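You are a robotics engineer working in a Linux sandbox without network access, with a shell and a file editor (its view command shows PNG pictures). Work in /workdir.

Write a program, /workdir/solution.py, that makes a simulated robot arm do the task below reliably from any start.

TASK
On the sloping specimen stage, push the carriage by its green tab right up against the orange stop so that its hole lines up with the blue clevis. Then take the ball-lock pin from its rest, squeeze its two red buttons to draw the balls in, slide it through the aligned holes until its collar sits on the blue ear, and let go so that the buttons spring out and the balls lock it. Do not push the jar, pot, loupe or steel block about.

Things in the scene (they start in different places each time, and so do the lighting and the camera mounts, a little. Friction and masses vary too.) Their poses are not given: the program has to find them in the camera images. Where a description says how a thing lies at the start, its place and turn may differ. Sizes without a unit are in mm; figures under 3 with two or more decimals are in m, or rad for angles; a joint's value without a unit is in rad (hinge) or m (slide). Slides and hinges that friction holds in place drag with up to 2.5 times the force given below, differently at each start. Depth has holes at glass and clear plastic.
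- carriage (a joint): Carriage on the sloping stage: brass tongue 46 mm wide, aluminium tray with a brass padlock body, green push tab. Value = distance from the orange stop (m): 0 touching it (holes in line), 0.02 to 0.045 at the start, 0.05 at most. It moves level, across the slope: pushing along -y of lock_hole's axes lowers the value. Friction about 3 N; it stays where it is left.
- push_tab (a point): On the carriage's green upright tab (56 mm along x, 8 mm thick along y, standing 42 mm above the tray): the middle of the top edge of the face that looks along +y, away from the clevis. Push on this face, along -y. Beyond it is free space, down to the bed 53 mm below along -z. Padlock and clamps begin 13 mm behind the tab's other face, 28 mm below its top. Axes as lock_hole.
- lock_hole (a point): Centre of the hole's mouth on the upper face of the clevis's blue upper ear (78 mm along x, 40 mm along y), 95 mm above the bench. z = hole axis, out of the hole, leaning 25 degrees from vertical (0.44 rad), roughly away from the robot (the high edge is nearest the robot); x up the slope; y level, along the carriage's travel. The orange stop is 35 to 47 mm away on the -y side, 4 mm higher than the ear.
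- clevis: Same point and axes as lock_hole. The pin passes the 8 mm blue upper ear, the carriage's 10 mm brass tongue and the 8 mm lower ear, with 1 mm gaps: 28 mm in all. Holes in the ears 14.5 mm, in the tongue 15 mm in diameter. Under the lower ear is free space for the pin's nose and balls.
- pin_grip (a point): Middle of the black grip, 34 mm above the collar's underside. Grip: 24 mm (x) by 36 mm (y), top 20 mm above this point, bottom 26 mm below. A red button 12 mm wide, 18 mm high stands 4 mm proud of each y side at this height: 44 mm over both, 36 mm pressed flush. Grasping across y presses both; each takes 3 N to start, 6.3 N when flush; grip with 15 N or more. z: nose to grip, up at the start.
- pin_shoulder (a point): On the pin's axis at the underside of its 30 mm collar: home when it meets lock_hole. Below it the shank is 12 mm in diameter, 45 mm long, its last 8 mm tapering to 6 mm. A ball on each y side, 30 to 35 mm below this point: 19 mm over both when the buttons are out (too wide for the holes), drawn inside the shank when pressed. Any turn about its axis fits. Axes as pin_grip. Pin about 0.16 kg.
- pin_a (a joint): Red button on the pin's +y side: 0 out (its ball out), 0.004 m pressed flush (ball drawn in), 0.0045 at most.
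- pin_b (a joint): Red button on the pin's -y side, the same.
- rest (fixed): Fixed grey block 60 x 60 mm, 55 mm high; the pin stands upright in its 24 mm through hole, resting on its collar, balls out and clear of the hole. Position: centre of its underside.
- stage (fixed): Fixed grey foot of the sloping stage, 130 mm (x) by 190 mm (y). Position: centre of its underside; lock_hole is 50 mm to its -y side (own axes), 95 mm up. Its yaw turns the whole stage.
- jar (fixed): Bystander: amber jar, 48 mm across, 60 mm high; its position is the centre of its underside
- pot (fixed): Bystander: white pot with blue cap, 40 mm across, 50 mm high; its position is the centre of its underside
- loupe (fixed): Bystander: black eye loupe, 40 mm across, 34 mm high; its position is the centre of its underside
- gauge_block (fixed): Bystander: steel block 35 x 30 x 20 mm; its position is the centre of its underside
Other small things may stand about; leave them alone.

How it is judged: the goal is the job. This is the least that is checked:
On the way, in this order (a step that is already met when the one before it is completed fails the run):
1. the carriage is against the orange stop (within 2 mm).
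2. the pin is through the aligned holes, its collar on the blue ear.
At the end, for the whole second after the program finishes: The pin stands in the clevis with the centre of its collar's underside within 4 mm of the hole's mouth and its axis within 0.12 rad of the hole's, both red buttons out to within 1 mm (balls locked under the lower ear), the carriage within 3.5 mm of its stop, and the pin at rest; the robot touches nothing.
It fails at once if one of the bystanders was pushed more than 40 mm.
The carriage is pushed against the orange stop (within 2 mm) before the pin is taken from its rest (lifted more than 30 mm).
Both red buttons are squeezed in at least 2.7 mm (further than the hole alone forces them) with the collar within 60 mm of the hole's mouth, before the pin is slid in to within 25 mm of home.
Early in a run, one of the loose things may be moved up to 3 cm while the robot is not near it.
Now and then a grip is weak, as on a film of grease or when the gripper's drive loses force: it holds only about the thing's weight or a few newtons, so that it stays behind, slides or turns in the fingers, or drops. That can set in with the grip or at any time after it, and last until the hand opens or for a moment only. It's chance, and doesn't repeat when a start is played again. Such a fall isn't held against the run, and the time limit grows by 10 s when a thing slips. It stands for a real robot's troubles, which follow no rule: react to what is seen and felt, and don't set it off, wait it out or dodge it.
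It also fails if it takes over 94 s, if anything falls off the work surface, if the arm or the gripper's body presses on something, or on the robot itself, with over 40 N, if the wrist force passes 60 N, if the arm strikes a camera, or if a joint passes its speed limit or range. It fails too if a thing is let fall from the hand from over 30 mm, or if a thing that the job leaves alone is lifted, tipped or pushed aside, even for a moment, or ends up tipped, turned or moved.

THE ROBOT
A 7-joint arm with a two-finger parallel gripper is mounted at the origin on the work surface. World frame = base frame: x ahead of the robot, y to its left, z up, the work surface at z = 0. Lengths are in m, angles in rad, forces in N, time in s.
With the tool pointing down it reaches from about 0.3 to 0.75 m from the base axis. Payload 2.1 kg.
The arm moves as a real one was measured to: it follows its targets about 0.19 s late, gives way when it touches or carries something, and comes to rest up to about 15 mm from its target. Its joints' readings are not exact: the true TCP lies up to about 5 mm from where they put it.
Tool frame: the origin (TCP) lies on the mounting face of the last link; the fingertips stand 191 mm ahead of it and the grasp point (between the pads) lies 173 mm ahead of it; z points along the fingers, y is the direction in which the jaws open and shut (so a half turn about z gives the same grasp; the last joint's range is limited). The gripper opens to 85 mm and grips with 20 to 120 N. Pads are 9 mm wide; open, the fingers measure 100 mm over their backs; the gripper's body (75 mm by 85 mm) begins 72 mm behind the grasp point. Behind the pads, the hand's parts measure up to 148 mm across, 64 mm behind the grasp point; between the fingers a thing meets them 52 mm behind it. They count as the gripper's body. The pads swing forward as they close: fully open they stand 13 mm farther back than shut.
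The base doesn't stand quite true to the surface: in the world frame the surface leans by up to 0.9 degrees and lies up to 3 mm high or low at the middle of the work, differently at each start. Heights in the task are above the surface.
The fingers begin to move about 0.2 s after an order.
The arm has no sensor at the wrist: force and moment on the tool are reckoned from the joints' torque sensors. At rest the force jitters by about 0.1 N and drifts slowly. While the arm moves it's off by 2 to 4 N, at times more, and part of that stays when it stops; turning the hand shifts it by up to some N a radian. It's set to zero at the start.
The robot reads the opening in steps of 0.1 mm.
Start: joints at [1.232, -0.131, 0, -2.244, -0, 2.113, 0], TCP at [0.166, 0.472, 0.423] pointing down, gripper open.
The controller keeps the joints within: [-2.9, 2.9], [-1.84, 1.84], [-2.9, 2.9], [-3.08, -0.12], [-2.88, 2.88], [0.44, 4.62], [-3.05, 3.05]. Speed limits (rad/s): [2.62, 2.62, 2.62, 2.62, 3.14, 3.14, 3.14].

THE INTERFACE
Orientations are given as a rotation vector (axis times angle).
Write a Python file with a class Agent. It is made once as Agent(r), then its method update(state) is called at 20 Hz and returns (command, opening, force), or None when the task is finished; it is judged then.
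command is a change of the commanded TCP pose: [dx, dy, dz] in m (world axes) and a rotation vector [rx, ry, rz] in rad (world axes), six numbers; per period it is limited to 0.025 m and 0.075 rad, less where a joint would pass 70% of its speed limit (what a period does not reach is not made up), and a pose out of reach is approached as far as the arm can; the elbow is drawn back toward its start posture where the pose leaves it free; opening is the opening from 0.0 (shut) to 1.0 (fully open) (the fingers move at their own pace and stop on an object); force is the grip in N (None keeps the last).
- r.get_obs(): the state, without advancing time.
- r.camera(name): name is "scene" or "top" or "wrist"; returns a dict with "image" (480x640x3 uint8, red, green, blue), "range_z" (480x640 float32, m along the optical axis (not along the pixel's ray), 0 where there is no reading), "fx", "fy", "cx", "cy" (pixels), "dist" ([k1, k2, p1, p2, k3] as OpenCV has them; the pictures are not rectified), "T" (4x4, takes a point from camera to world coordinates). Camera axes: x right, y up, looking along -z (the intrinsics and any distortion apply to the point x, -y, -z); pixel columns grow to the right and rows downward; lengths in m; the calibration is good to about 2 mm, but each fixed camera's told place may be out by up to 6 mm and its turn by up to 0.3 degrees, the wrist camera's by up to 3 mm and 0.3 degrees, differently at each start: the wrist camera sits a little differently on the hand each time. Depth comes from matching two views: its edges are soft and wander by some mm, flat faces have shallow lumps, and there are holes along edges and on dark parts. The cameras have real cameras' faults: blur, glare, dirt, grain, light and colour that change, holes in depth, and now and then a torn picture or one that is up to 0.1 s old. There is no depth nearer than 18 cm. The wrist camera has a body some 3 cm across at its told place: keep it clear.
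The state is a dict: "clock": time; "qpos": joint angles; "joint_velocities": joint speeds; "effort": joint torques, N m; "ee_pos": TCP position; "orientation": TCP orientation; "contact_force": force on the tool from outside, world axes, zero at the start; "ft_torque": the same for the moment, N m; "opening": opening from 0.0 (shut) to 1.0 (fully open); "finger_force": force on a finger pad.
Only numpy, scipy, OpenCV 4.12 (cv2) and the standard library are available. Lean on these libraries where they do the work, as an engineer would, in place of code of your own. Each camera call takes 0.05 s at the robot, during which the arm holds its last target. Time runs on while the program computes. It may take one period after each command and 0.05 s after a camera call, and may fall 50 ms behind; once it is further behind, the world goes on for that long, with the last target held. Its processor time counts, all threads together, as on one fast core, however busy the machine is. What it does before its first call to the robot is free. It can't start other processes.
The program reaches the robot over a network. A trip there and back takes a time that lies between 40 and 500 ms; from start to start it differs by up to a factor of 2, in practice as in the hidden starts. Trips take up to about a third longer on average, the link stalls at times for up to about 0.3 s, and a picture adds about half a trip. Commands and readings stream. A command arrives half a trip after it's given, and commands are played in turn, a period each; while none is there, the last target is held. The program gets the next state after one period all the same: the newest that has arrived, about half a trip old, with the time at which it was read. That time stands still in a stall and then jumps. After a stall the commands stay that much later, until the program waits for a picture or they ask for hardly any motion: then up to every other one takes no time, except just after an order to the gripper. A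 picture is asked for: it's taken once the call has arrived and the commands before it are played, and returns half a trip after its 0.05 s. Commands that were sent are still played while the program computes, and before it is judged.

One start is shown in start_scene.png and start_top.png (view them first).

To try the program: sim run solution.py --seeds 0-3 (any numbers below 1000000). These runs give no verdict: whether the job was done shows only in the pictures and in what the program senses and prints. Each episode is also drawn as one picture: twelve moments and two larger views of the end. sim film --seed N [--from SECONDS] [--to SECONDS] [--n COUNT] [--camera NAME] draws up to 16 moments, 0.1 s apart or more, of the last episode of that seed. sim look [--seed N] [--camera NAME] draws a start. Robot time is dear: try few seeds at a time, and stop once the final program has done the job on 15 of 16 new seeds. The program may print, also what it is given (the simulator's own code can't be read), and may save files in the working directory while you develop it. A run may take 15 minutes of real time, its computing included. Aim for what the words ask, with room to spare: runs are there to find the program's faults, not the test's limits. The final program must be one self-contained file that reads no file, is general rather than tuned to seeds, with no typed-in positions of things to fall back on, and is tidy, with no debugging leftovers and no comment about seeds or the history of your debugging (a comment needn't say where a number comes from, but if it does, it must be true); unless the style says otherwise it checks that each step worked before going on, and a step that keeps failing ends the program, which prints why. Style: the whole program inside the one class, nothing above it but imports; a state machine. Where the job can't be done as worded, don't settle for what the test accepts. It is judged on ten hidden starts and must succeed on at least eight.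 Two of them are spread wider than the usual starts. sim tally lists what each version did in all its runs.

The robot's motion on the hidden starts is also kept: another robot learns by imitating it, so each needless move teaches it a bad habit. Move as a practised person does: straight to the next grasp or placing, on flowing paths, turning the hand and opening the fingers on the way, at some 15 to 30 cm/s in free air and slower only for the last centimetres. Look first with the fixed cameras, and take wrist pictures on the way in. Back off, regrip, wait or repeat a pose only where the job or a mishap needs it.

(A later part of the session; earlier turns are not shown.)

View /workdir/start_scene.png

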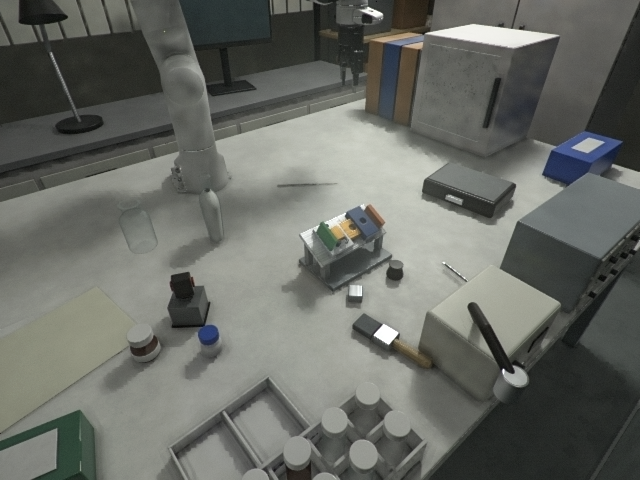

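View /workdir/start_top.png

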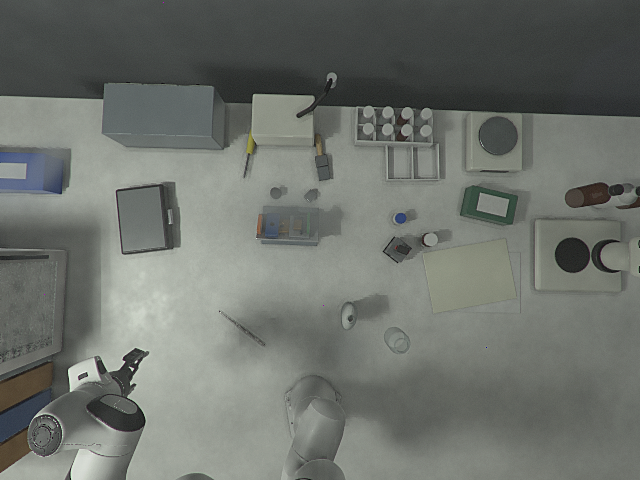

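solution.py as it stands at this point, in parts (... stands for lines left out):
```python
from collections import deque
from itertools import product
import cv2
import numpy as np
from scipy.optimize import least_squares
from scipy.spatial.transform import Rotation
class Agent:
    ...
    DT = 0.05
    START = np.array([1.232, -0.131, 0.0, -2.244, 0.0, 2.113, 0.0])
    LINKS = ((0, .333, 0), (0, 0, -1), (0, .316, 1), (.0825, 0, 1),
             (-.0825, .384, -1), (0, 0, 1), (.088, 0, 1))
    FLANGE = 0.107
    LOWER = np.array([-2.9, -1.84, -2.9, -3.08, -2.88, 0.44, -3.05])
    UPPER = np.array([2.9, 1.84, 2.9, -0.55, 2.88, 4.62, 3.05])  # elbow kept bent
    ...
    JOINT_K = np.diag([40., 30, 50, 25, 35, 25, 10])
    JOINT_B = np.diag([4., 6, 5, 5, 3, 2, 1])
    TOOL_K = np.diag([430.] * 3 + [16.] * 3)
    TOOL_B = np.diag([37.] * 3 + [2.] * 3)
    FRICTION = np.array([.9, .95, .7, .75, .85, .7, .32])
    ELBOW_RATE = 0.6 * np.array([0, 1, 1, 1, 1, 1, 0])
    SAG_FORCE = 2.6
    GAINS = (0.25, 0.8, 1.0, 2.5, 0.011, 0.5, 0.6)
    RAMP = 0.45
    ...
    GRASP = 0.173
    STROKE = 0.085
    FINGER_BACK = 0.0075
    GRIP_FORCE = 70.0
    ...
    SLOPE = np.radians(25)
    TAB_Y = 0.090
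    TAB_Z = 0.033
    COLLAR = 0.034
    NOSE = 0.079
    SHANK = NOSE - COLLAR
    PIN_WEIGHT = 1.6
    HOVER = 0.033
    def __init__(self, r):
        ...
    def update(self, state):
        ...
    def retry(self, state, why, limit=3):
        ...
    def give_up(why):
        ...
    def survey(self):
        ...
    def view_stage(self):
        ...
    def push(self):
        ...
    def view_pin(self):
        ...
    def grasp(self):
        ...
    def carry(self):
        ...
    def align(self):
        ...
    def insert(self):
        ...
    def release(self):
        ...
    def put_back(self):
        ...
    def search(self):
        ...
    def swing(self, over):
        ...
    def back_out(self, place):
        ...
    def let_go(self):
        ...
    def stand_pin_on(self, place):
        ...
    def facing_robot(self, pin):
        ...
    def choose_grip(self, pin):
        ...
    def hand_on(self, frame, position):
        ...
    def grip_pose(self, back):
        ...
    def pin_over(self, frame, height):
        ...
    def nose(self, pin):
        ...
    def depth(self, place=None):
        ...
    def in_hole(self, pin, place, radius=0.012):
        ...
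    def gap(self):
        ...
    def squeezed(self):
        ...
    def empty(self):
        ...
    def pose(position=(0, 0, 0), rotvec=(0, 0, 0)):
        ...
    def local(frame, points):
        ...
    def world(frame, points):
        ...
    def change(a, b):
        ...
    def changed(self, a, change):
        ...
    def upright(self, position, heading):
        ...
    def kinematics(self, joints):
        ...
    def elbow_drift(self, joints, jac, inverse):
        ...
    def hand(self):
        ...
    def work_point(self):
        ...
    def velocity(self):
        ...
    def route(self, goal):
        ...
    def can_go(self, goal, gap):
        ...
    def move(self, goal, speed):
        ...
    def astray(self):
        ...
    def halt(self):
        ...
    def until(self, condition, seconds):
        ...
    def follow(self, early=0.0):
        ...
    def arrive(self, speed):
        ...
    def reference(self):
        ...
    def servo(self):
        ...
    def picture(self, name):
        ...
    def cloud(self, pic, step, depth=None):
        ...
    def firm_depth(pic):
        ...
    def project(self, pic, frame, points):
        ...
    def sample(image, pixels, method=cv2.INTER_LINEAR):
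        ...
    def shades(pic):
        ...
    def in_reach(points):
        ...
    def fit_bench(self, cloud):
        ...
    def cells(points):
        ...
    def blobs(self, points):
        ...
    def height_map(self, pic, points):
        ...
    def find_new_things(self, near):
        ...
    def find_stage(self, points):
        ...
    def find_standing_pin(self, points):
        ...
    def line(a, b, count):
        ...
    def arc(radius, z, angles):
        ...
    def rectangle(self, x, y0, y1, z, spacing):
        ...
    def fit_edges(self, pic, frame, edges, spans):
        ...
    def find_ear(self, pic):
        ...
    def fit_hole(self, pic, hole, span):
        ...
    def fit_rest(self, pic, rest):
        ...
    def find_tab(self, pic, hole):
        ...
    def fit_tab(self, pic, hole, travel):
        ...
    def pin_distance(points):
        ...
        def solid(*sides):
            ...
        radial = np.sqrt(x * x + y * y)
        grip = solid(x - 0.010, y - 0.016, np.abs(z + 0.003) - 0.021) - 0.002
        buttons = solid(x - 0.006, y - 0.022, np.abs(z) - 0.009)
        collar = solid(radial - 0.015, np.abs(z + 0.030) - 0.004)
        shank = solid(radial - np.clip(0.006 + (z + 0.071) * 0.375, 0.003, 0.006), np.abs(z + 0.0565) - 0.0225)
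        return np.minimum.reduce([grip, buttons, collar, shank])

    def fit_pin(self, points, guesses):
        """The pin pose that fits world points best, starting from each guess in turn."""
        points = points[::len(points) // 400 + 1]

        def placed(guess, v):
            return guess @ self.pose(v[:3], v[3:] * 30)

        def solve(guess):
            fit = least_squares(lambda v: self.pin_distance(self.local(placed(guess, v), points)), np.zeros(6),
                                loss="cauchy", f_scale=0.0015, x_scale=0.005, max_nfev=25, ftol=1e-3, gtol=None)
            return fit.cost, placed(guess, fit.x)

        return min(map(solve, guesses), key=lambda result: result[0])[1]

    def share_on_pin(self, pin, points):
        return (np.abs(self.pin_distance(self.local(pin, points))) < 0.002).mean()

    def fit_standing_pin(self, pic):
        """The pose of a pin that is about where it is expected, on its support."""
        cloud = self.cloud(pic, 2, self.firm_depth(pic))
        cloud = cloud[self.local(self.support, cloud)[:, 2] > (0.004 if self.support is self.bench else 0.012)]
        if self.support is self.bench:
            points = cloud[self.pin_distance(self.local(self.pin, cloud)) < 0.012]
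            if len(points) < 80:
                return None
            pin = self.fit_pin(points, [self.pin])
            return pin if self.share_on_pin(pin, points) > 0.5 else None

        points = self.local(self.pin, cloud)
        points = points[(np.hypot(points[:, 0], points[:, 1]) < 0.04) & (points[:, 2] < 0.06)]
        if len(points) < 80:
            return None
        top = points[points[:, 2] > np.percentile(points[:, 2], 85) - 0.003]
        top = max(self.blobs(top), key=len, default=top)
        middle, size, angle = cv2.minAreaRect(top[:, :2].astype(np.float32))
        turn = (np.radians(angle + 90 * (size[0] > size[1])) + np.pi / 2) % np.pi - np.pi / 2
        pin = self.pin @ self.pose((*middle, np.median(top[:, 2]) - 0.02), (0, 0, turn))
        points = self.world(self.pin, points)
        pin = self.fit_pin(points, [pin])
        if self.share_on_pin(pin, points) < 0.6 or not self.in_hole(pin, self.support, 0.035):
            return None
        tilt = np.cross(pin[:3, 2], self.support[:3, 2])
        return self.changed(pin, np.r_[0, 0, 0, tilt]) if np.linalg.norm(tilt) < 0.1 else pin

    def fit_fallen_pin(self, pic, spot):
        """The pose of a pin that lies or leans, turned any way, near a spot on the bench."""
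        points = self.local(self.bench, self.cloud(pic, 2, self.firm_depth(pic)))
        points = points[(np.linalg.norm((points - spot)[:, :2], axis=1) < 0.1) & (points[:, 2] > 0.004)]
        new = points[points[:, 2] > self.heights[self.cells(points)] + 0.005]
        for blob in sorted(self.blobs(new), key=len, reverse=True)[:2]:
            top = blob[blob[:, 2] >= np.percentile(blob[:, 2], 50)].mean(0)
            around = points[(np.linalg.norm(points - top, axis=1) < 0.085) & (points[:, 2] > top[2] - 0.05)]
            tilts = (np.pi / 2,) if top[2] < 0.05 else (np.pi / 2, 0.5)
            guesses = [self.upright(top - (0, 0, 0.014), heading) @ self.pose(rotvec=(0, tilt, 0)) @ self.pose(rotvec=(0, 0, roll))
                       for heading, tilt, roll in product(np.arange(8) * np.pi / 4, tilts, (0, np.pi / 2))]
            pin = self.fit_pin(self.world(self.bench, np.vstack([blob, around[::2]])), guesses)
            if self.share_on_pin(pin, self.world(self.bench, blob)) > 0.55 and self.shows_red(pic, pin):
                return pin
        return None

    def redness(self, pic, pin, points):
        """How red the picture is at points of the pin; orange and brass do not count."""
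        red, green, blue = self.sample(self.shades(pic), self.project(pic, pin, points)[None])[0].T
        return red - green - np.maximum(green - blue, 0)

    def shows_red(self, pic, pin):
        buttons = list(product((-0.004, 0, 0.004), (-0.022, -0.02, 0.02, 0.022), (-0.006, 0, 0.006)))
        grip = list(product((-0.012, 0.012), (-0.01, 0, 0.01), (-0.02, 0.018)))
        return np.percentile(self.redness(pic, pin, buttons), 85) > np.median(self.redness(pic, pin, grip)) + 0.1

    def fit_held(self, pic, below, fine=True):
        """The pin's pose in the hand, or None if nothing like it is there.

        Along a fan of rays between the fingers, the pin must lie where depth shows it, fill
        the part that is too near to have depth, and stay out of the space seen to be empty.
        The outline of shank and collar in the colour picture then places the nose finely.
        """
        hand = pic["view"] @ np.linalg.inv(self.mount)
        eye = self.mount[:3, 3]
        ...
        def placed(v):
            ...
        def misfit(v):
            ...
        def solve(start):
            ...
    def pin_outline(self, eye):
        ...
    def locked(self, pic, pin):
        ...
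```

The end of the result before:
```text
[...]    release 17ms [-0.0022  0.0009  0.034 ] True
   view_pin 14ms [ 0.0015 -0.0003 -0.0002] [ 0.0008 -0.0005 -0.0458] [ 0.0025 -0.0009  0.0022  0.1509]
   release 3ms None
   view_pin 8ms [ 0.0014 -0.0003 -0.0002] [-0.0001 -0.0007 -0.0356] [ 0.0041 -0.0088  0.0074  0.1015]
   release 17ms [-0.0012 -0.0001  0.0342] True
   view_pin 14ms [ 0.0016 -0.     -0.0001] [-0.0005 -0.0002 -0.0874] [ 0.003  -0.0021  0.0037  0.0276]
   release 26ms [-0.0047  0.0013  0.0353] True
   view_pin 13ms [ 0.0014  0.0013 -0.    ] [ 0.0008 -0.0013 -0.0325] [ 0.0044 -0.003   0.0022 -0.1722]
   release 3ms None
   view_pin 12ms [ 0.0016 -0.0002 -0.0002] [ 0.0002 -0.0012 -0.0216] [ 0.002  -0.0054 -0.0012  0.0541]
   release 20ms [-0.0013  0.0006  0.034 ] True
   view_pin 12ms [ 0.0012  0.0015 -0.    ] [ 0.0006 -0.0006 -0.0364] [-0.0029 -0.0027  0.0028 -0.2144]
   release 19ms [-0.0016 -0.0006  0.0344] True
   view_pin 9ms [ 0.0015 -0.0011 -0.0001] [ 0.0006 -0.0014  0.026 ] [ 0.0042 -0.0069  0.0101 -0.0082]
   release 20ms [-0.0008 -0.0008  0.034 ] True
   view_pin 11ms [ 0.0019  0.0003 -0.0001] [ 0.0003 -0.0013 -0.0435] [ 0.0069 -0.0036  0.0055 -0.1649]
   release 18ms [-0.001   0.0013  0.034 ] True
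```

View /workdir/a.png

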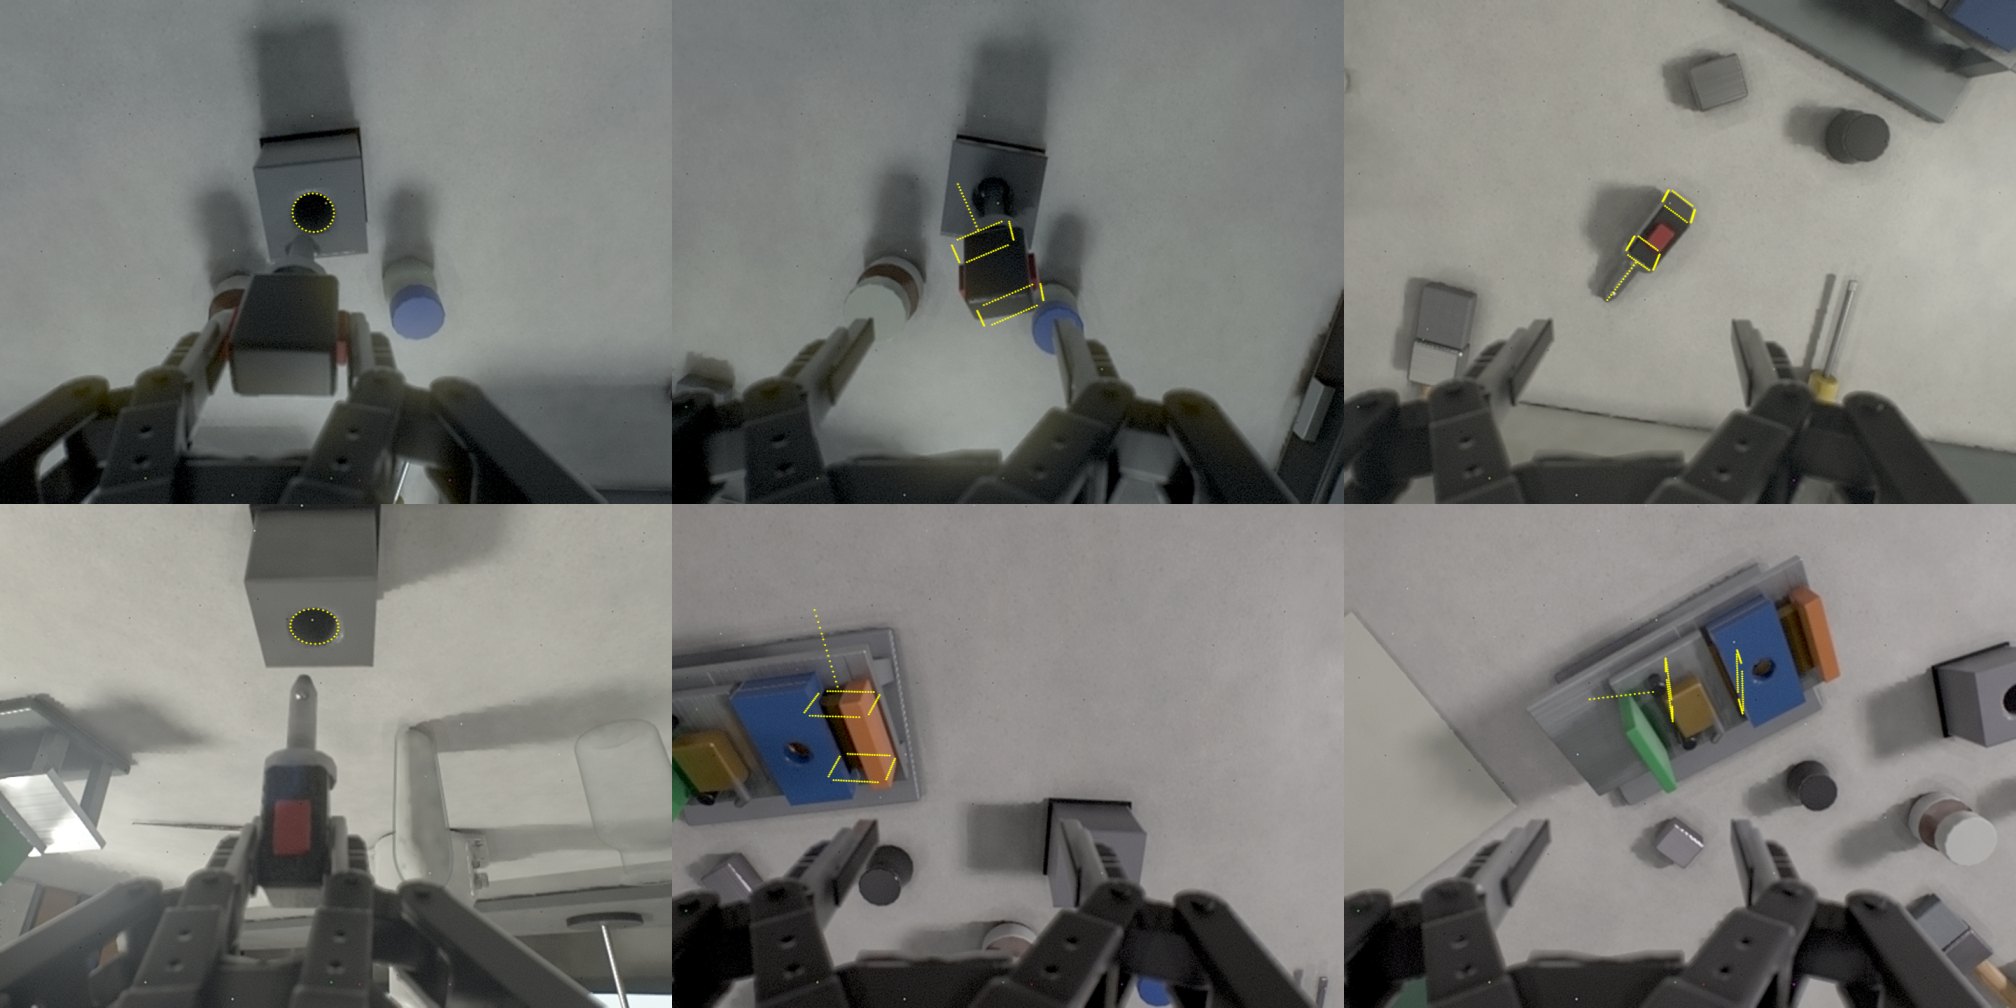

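```bash
cd /workdir; python3 - <<'E'
s=open('solution.py').read()
def rep(a,b):
    global s
    assert s.count(a)==1,(s.count(a),a)
    s=s.replace(a,b)
def block(a,b,new):
    global s
    i=s.index(a);j=s.index(b,i);s=s[:i]+new+s[j:]
block("    def fit_pin(","    def share_on_pin(",'''    def fit_pin(self, points, guess):
        """The pin's pose near a guess that fits world points best."""
        points = points[::len(points) // 400 + 1]

        def placed(v):
            return guess @ self.pose(v[:3], v[3:] * 30)

        fit = least_squares(lambda v: self.pin_distance(self.local(placed(v), points)), np.zeros(6),
                            loss="cauchy", f_scale=0.0015, x_scale=0.005, max_nfev=25, ftol=1e-3, gtol=None)
        return placed(fit.x)

''')
rep("self.fit_pin(points, [self.pin])","self.fit_pin(points, self.pin)");rep("self.fit_pin(points, [pin])","self.fit_pin(points, pin)")
block("    def fit_fallen_pin(","    def redness(",'''    def fit_fallen_pin(self, pic, spot):
        """The pose of a pin that lies or leans, turned any way, near a spot on the bench."""
        points = self.local(self.bench, self.cloud(pic, 2, self.firm_depth(pic)))
        points = points[(np.linalg.norm((points - spot)[:, :2], axis=1) < 0.1) & (points[:, 2] > 0.004)]
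        new = points[points[:, 2] > self.heights[self.cells(points)] + 0.005]
        blobs = [blob for blob in self.blobs(new) if len(blob) > 100]
        for blob in sorted(blobs, key=lambda blob: np.linalg.norm((blob.mean(0) - spot)[:2]))[:2]:
            top = blob[blob[:, 2] >= np.median(blob[:, 2])].mean(0)
            blob = self.world(self.bench, blob[np.linalg.norm(blob - top, axis=1) < 0.085])
            tilts = (np.pi / 2,) if top[2] < 0.05 else (np.pi / 2, 0.6)
            pins = [self.fit_pin(blob, self.upright(top - (0, 0, 0.014), heading)
                                 @ self.pose(rotvec=(0, tilt, 0)) @ self.pose(rotvec=(0, 0, roll)))
                    for heading, tilt, roll in product(np.arange(8) * np.pi / 4, tilts, (0, np.pi / 2))]
            scores = [self.share_on_pin(pin, blob) - 2 * self.share_unseen(pic, pin) for pin in pins]
            pin = pins[np.argmax(scores)]
            if max(scores) > 0.4 and self.shows_red(pic, pin):
                return pin
        return None

    def share_unseen(self, pic, pin):
        """The share of a pin's inside that lies where the camera sees empty space, or is buried."""
        grip = list(product((-0.009, 0.009), (-0.015, 0, 0.015), (-0.023, -0.003, 0.017)))
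        shank = list(product([0], [0], np.linspace(-0.075, -0.03, 12)))
        inside = np.array(grip + shank)
        depth = self.sample(pic["range_z"], self.project(pic, pin, inside)[None], cv2.INTER_NEAREST)[0]
        cover = self.local(pic["view"], self.world(pin, inside))[:, 2] - depth
        buried = self.local(self.bench, self.world(pin, inside))[:, 2] < -0.004
        return (((depth > 0) & (cover < -0.002)) | buried).mean()

''')
rep("""        return np.percentile(self.redness(pic, pin, buttons), 85) > np.median(self.redness(pic, pin, grip)) + 0.1
""","""        dark = self.sample(self.shades(pic), self.project(pic, pin, grip)[None]).max(2) < np.median(self.shades(pic))
        red = np.percentile(self.redness(pic, pin, buttons), 85) > np.median(self.redness(pic, pin, grip)) + 0.1
        return red and dark.mean() > 0.6
""")
rep("grip = list(product((-0.012, 0.012), (-0.01, 0, 0.01), (-0.02, 0.018)))","grip = list(product((-0.008, 0.008), (-0.012, 0, 0.012), (-0.02, 0.015)))")
s=s.replace("shows_red(","has_pin_colours(")
open('solution.py','w').write(s)
E
sed -i "s/\[d\['pin'\]\]/d['pin']/" rep.py; sed 's/            pin = pins\[np.argmax(scores)\]/&; print(len(blob), np.sort(scores)[::-1][:6], self.has_pin_colours(pic,pin))/' solution.py > sdbg.py; sed 's/^exec(open(.t2.py.).read()/&.replace("import solution","import sdbg as solution")/' t7.py > t8.py; OMP_NUM_THREADS=1 python3 t8.py f[23]
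```

View /workdir/a.png

```text
d/f2_28425.pk
  rest [-0.0002 -0.0009 -0.0004] 0.7629968
  spots [array([0.543 , 0.1979, 0.0954]), array([0.5253, 0.1645, 0.0447]), array([0.6049, 0.1139, 0.0157]), array([0.5108, 0.4829, 0.0272]), array([ 0.5086, -0.3302,  0.0118]), array([ 0.8092, -0.0069,  0.0161])]
1415 [0.3032 0.3025 0.3025 0.3004 0.3004 0.2989] True
153 [0.8601 0.8471 0.8471 0.519  0.4889 0.4889] False
   23.675 None 0.6988422870635986
d/f3_29613.pk
  spots [array([0.6858, 0.125 , 0.0272]), array([ 0.6109, -0.5208,  0.0428])]
494 [0.9858 0.9858 0.9858 0.9838 0.3694 0.2642] True
   15.9667 (array([0.68  , 0.1258, 0.0253]), array([-0.8736,  0.4446,  0.1979]), array([ 0.1734, -0.0954,  0.9802]), True, 0.8, 1.5707963267948966) 0.22913026809692383
  rest [-0.004   0.0019 -0.0011] 0.657192
d/f3_29614.pk
  spots [array([ 0.7059, -0.2202,  0.021 ]), array([ 0.6097, -0.5008,  0.0329])]
112 [0.7065 0.3333 0.3333 0.2399 0.2399 0.0667] False
   20.375 None 0.3515481948852539
2943 [-0.3917 -0.4026 -0.4338 -0.4577 -0.475  -0.4774] False
   22.275 None 0.19826936721801758
1371 [ 0.4651  0.4629  0.1428 -0.3221 -0.4387 -0.4613] True
   25.1667 (array([ 0.6984, -0.2174,  0.0147]), array([-0.4975,  0.8622, -0.0954]), array([-0.8652, -0.5011, -0.0177]), True, 1.0, 0.0) 0.20504975318908691
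  spots [array([ 0.7067, -0.2192,  0.0206]), array([ 0.6091, -0.5121,  0.0354])]
5769 [-0.4797 -0.4814 -0.4856 -0.4943 -0.5439 -0.5455] False
   30.7667 None 0.18581414222717285
414 [0.8696 0.8696 0.8696 0.8213 0.8213 0.757 ] True
   33.975 (array([ 0.456 , -0.1868,  0.0783]), array([0.4021, 0.0424, 0.9146]), array([-0.9146, -0.0283,  0.4034]), False, 1.15, 1.5707963267948966) 0.36724162101745605
```

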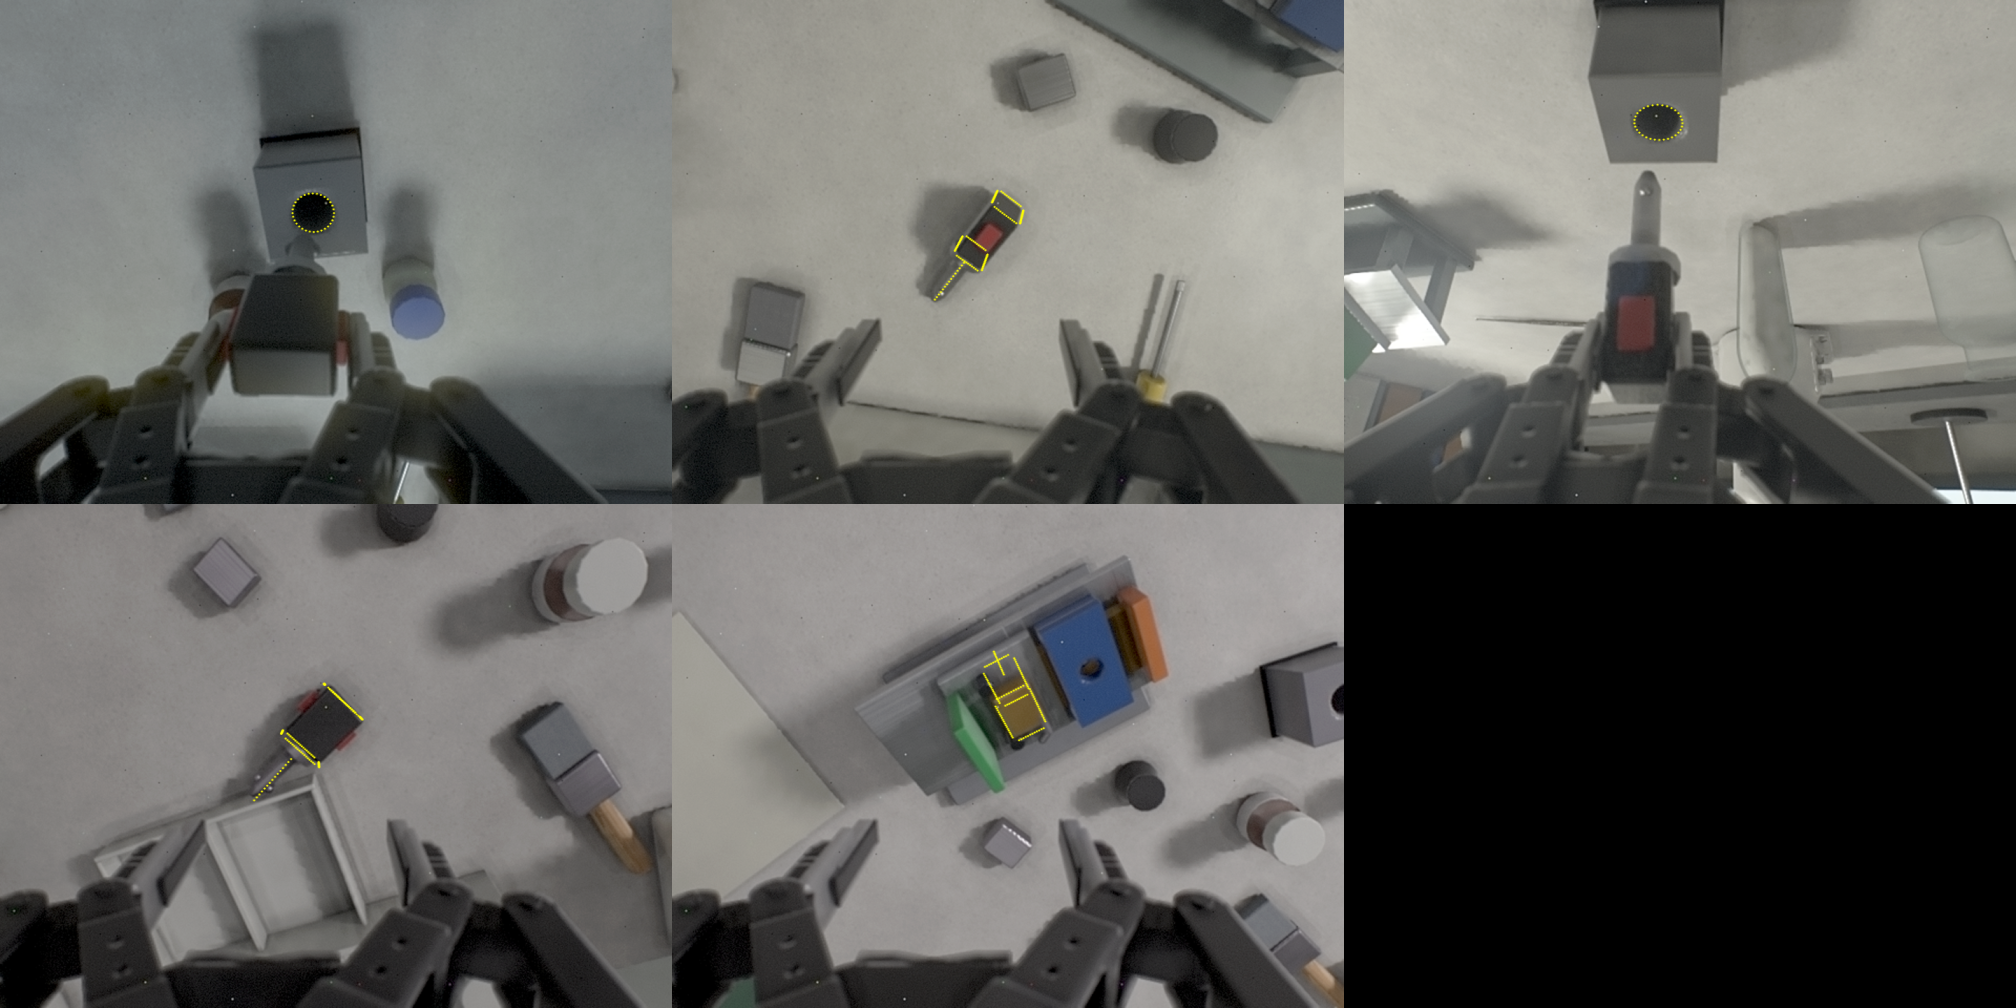

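```bash
cd /workdir; python3 - <<'E'
s=open('solution.py').read()
def rep(a,b):
    global s
    assert s.count(a)==1,(s.count(a),a)
    s=s.replace(a,b)
rep("""        points = self.local(self.bench, self.cloud(pic, 2, self.firm_depth(pic)))
        points = points[(np.linalg.norm((points - spot)""","""        cloud = self.cloud(pic, 2, self.firm_depth(pic))
        levels = self.local(self.bench, cloud)[:, 2]
        if (np.abs(levels) < 0.015).any():  # the bench's height as this camera has it
            self.bench = self.bench @ self.pose((0, 0, np.median(levels[np.abs(levels) < 0.015])))
        points = self.local(self.bench, cloud)
        points = points[(np.linalg.norm((points - spot)""")
rep("""        red, green, blue = self.sample(self.shades(pic), self.project(pic, pin, points)[None])[0].T
""","""        grey = np.median(self.shades(pic)[::8, ::8], axis=(0, 1))
        red, green, blue = (self.sample(self.shades(pic), self.project(pic, pin, points)[None])[0] - grey).T
""")
rep("85) > np.median(self.redness(pic, pin, grip)) + 0.1\n","85) > 0.12\n")
open('solution.py','w').write(s)
E
sed 's/            pin = pins\[np.argmax(scores)\]/&; print(len(blob), np.sort(scores)[::-1][:6], self.share_unseen(pic,pin),self.has_pin_colours(pic,pin))/' solution.py > sdbg.py;  OMP_NUM_THREADS=1 python3 t8.py f[23]; python3 -c "
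exec(open('t2.py').read().replace('a.png','x.png'))" | grep -e release
```

View /workdir/a.png

```text
d/f2_28425.pk
  rest [-0.0002 -0.0009 -0.0004] 0.7629968
  spots [array([0.543 , 0.1979, 0.0954]), array([0.5253, 0.1645, 0.0447]), array([0.6049, 0.1139, 0.0157]), array([0.5108, 0.4829, 0.0272]), array([ 0.5086, -0.3302,  0.0118]), array([ 0.8092, -0.0069,  0.0161])]
1377 [0.382  0.3175 0.316  0.3139 0.3131 0.3124] 0.16666666666666666 True
153 [0.8601 0.8471 0.8471 0.519  0.4889 0.4889] 0.06666666666666667 False
   23.675 None 0.715813159942627
d/f3_29613.pk
  spots [array([0.6858, 0.125 , 0.0272]), array([ 0.6109, -0.5208,  0.0428])]
494 [0.9858 0.9858 0.9858 0.9838 0.3694 0.2642] 0.0 True
   15.9667 (array([0.68  , 0.1258, 0.0253]), array([-0.8736,  0.4446,  0.1979]), array([ 0.1734, -0.0954,  0.9802]), True, 0.8, 1.5707963267948966) 0.254410982131958
  rest [-0.004   0.0019 -0.0011] 0.657192
d/f3_29614.pk
  spots [array([ 0.7059, -0.2202,  0.021 ]), array([ 0.6097, -0.5008,  0.0329])]
   20.375 None 0.013077974319458008
   22.275 None 0.006000995635986328
827 [0.9045 0.9045 0.9045 0.9045 0.3162 0.3137] 0.0 True
   25.1667 (array([ 0.6988, -0.2161,  0.0146]), array([-0.4424,  0.893 , -0.0825]), array([-0.8957, -0.4446, -0.0088]), True, 0.8, 0.0) 0.21093487739562988
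  spots [array([ 0.7067, -0.2192,  0.0206]), array([ 0.6091, -0.5121,  0.0354])]
   30.7667 None 0.006329774856567383
199 [0.863  0.858  0.858  0.858  0.7146 0.7095] 0.03333333333333333 False
   33.975 None 0.37965989112854004
   release 20ms [-0.0045  0.0011  0.0353] True
   release 19ms [-0.0059  0.0004  0.035 ] True
   release 18ms [-0.002  0.     0.034] True
   release 20ms [-0.0022  0.0009  0.034 ] True
   release 3ms None
   release 15ms [-0.0012 -0.0001  0.0342] True
   release 25ms [-0.0047  0.0013  0.0353] True
   release 4ms None
   release 20ms [-0.0013  0.0006  0.034 ] True
   release 17ms [-0.0016 -0.0006  0.0344] True
   release 16ms [-0.0008 -0.0008  0.034 ] True
   release 16ms [-0.001   0.0013  0.034 ] True
```

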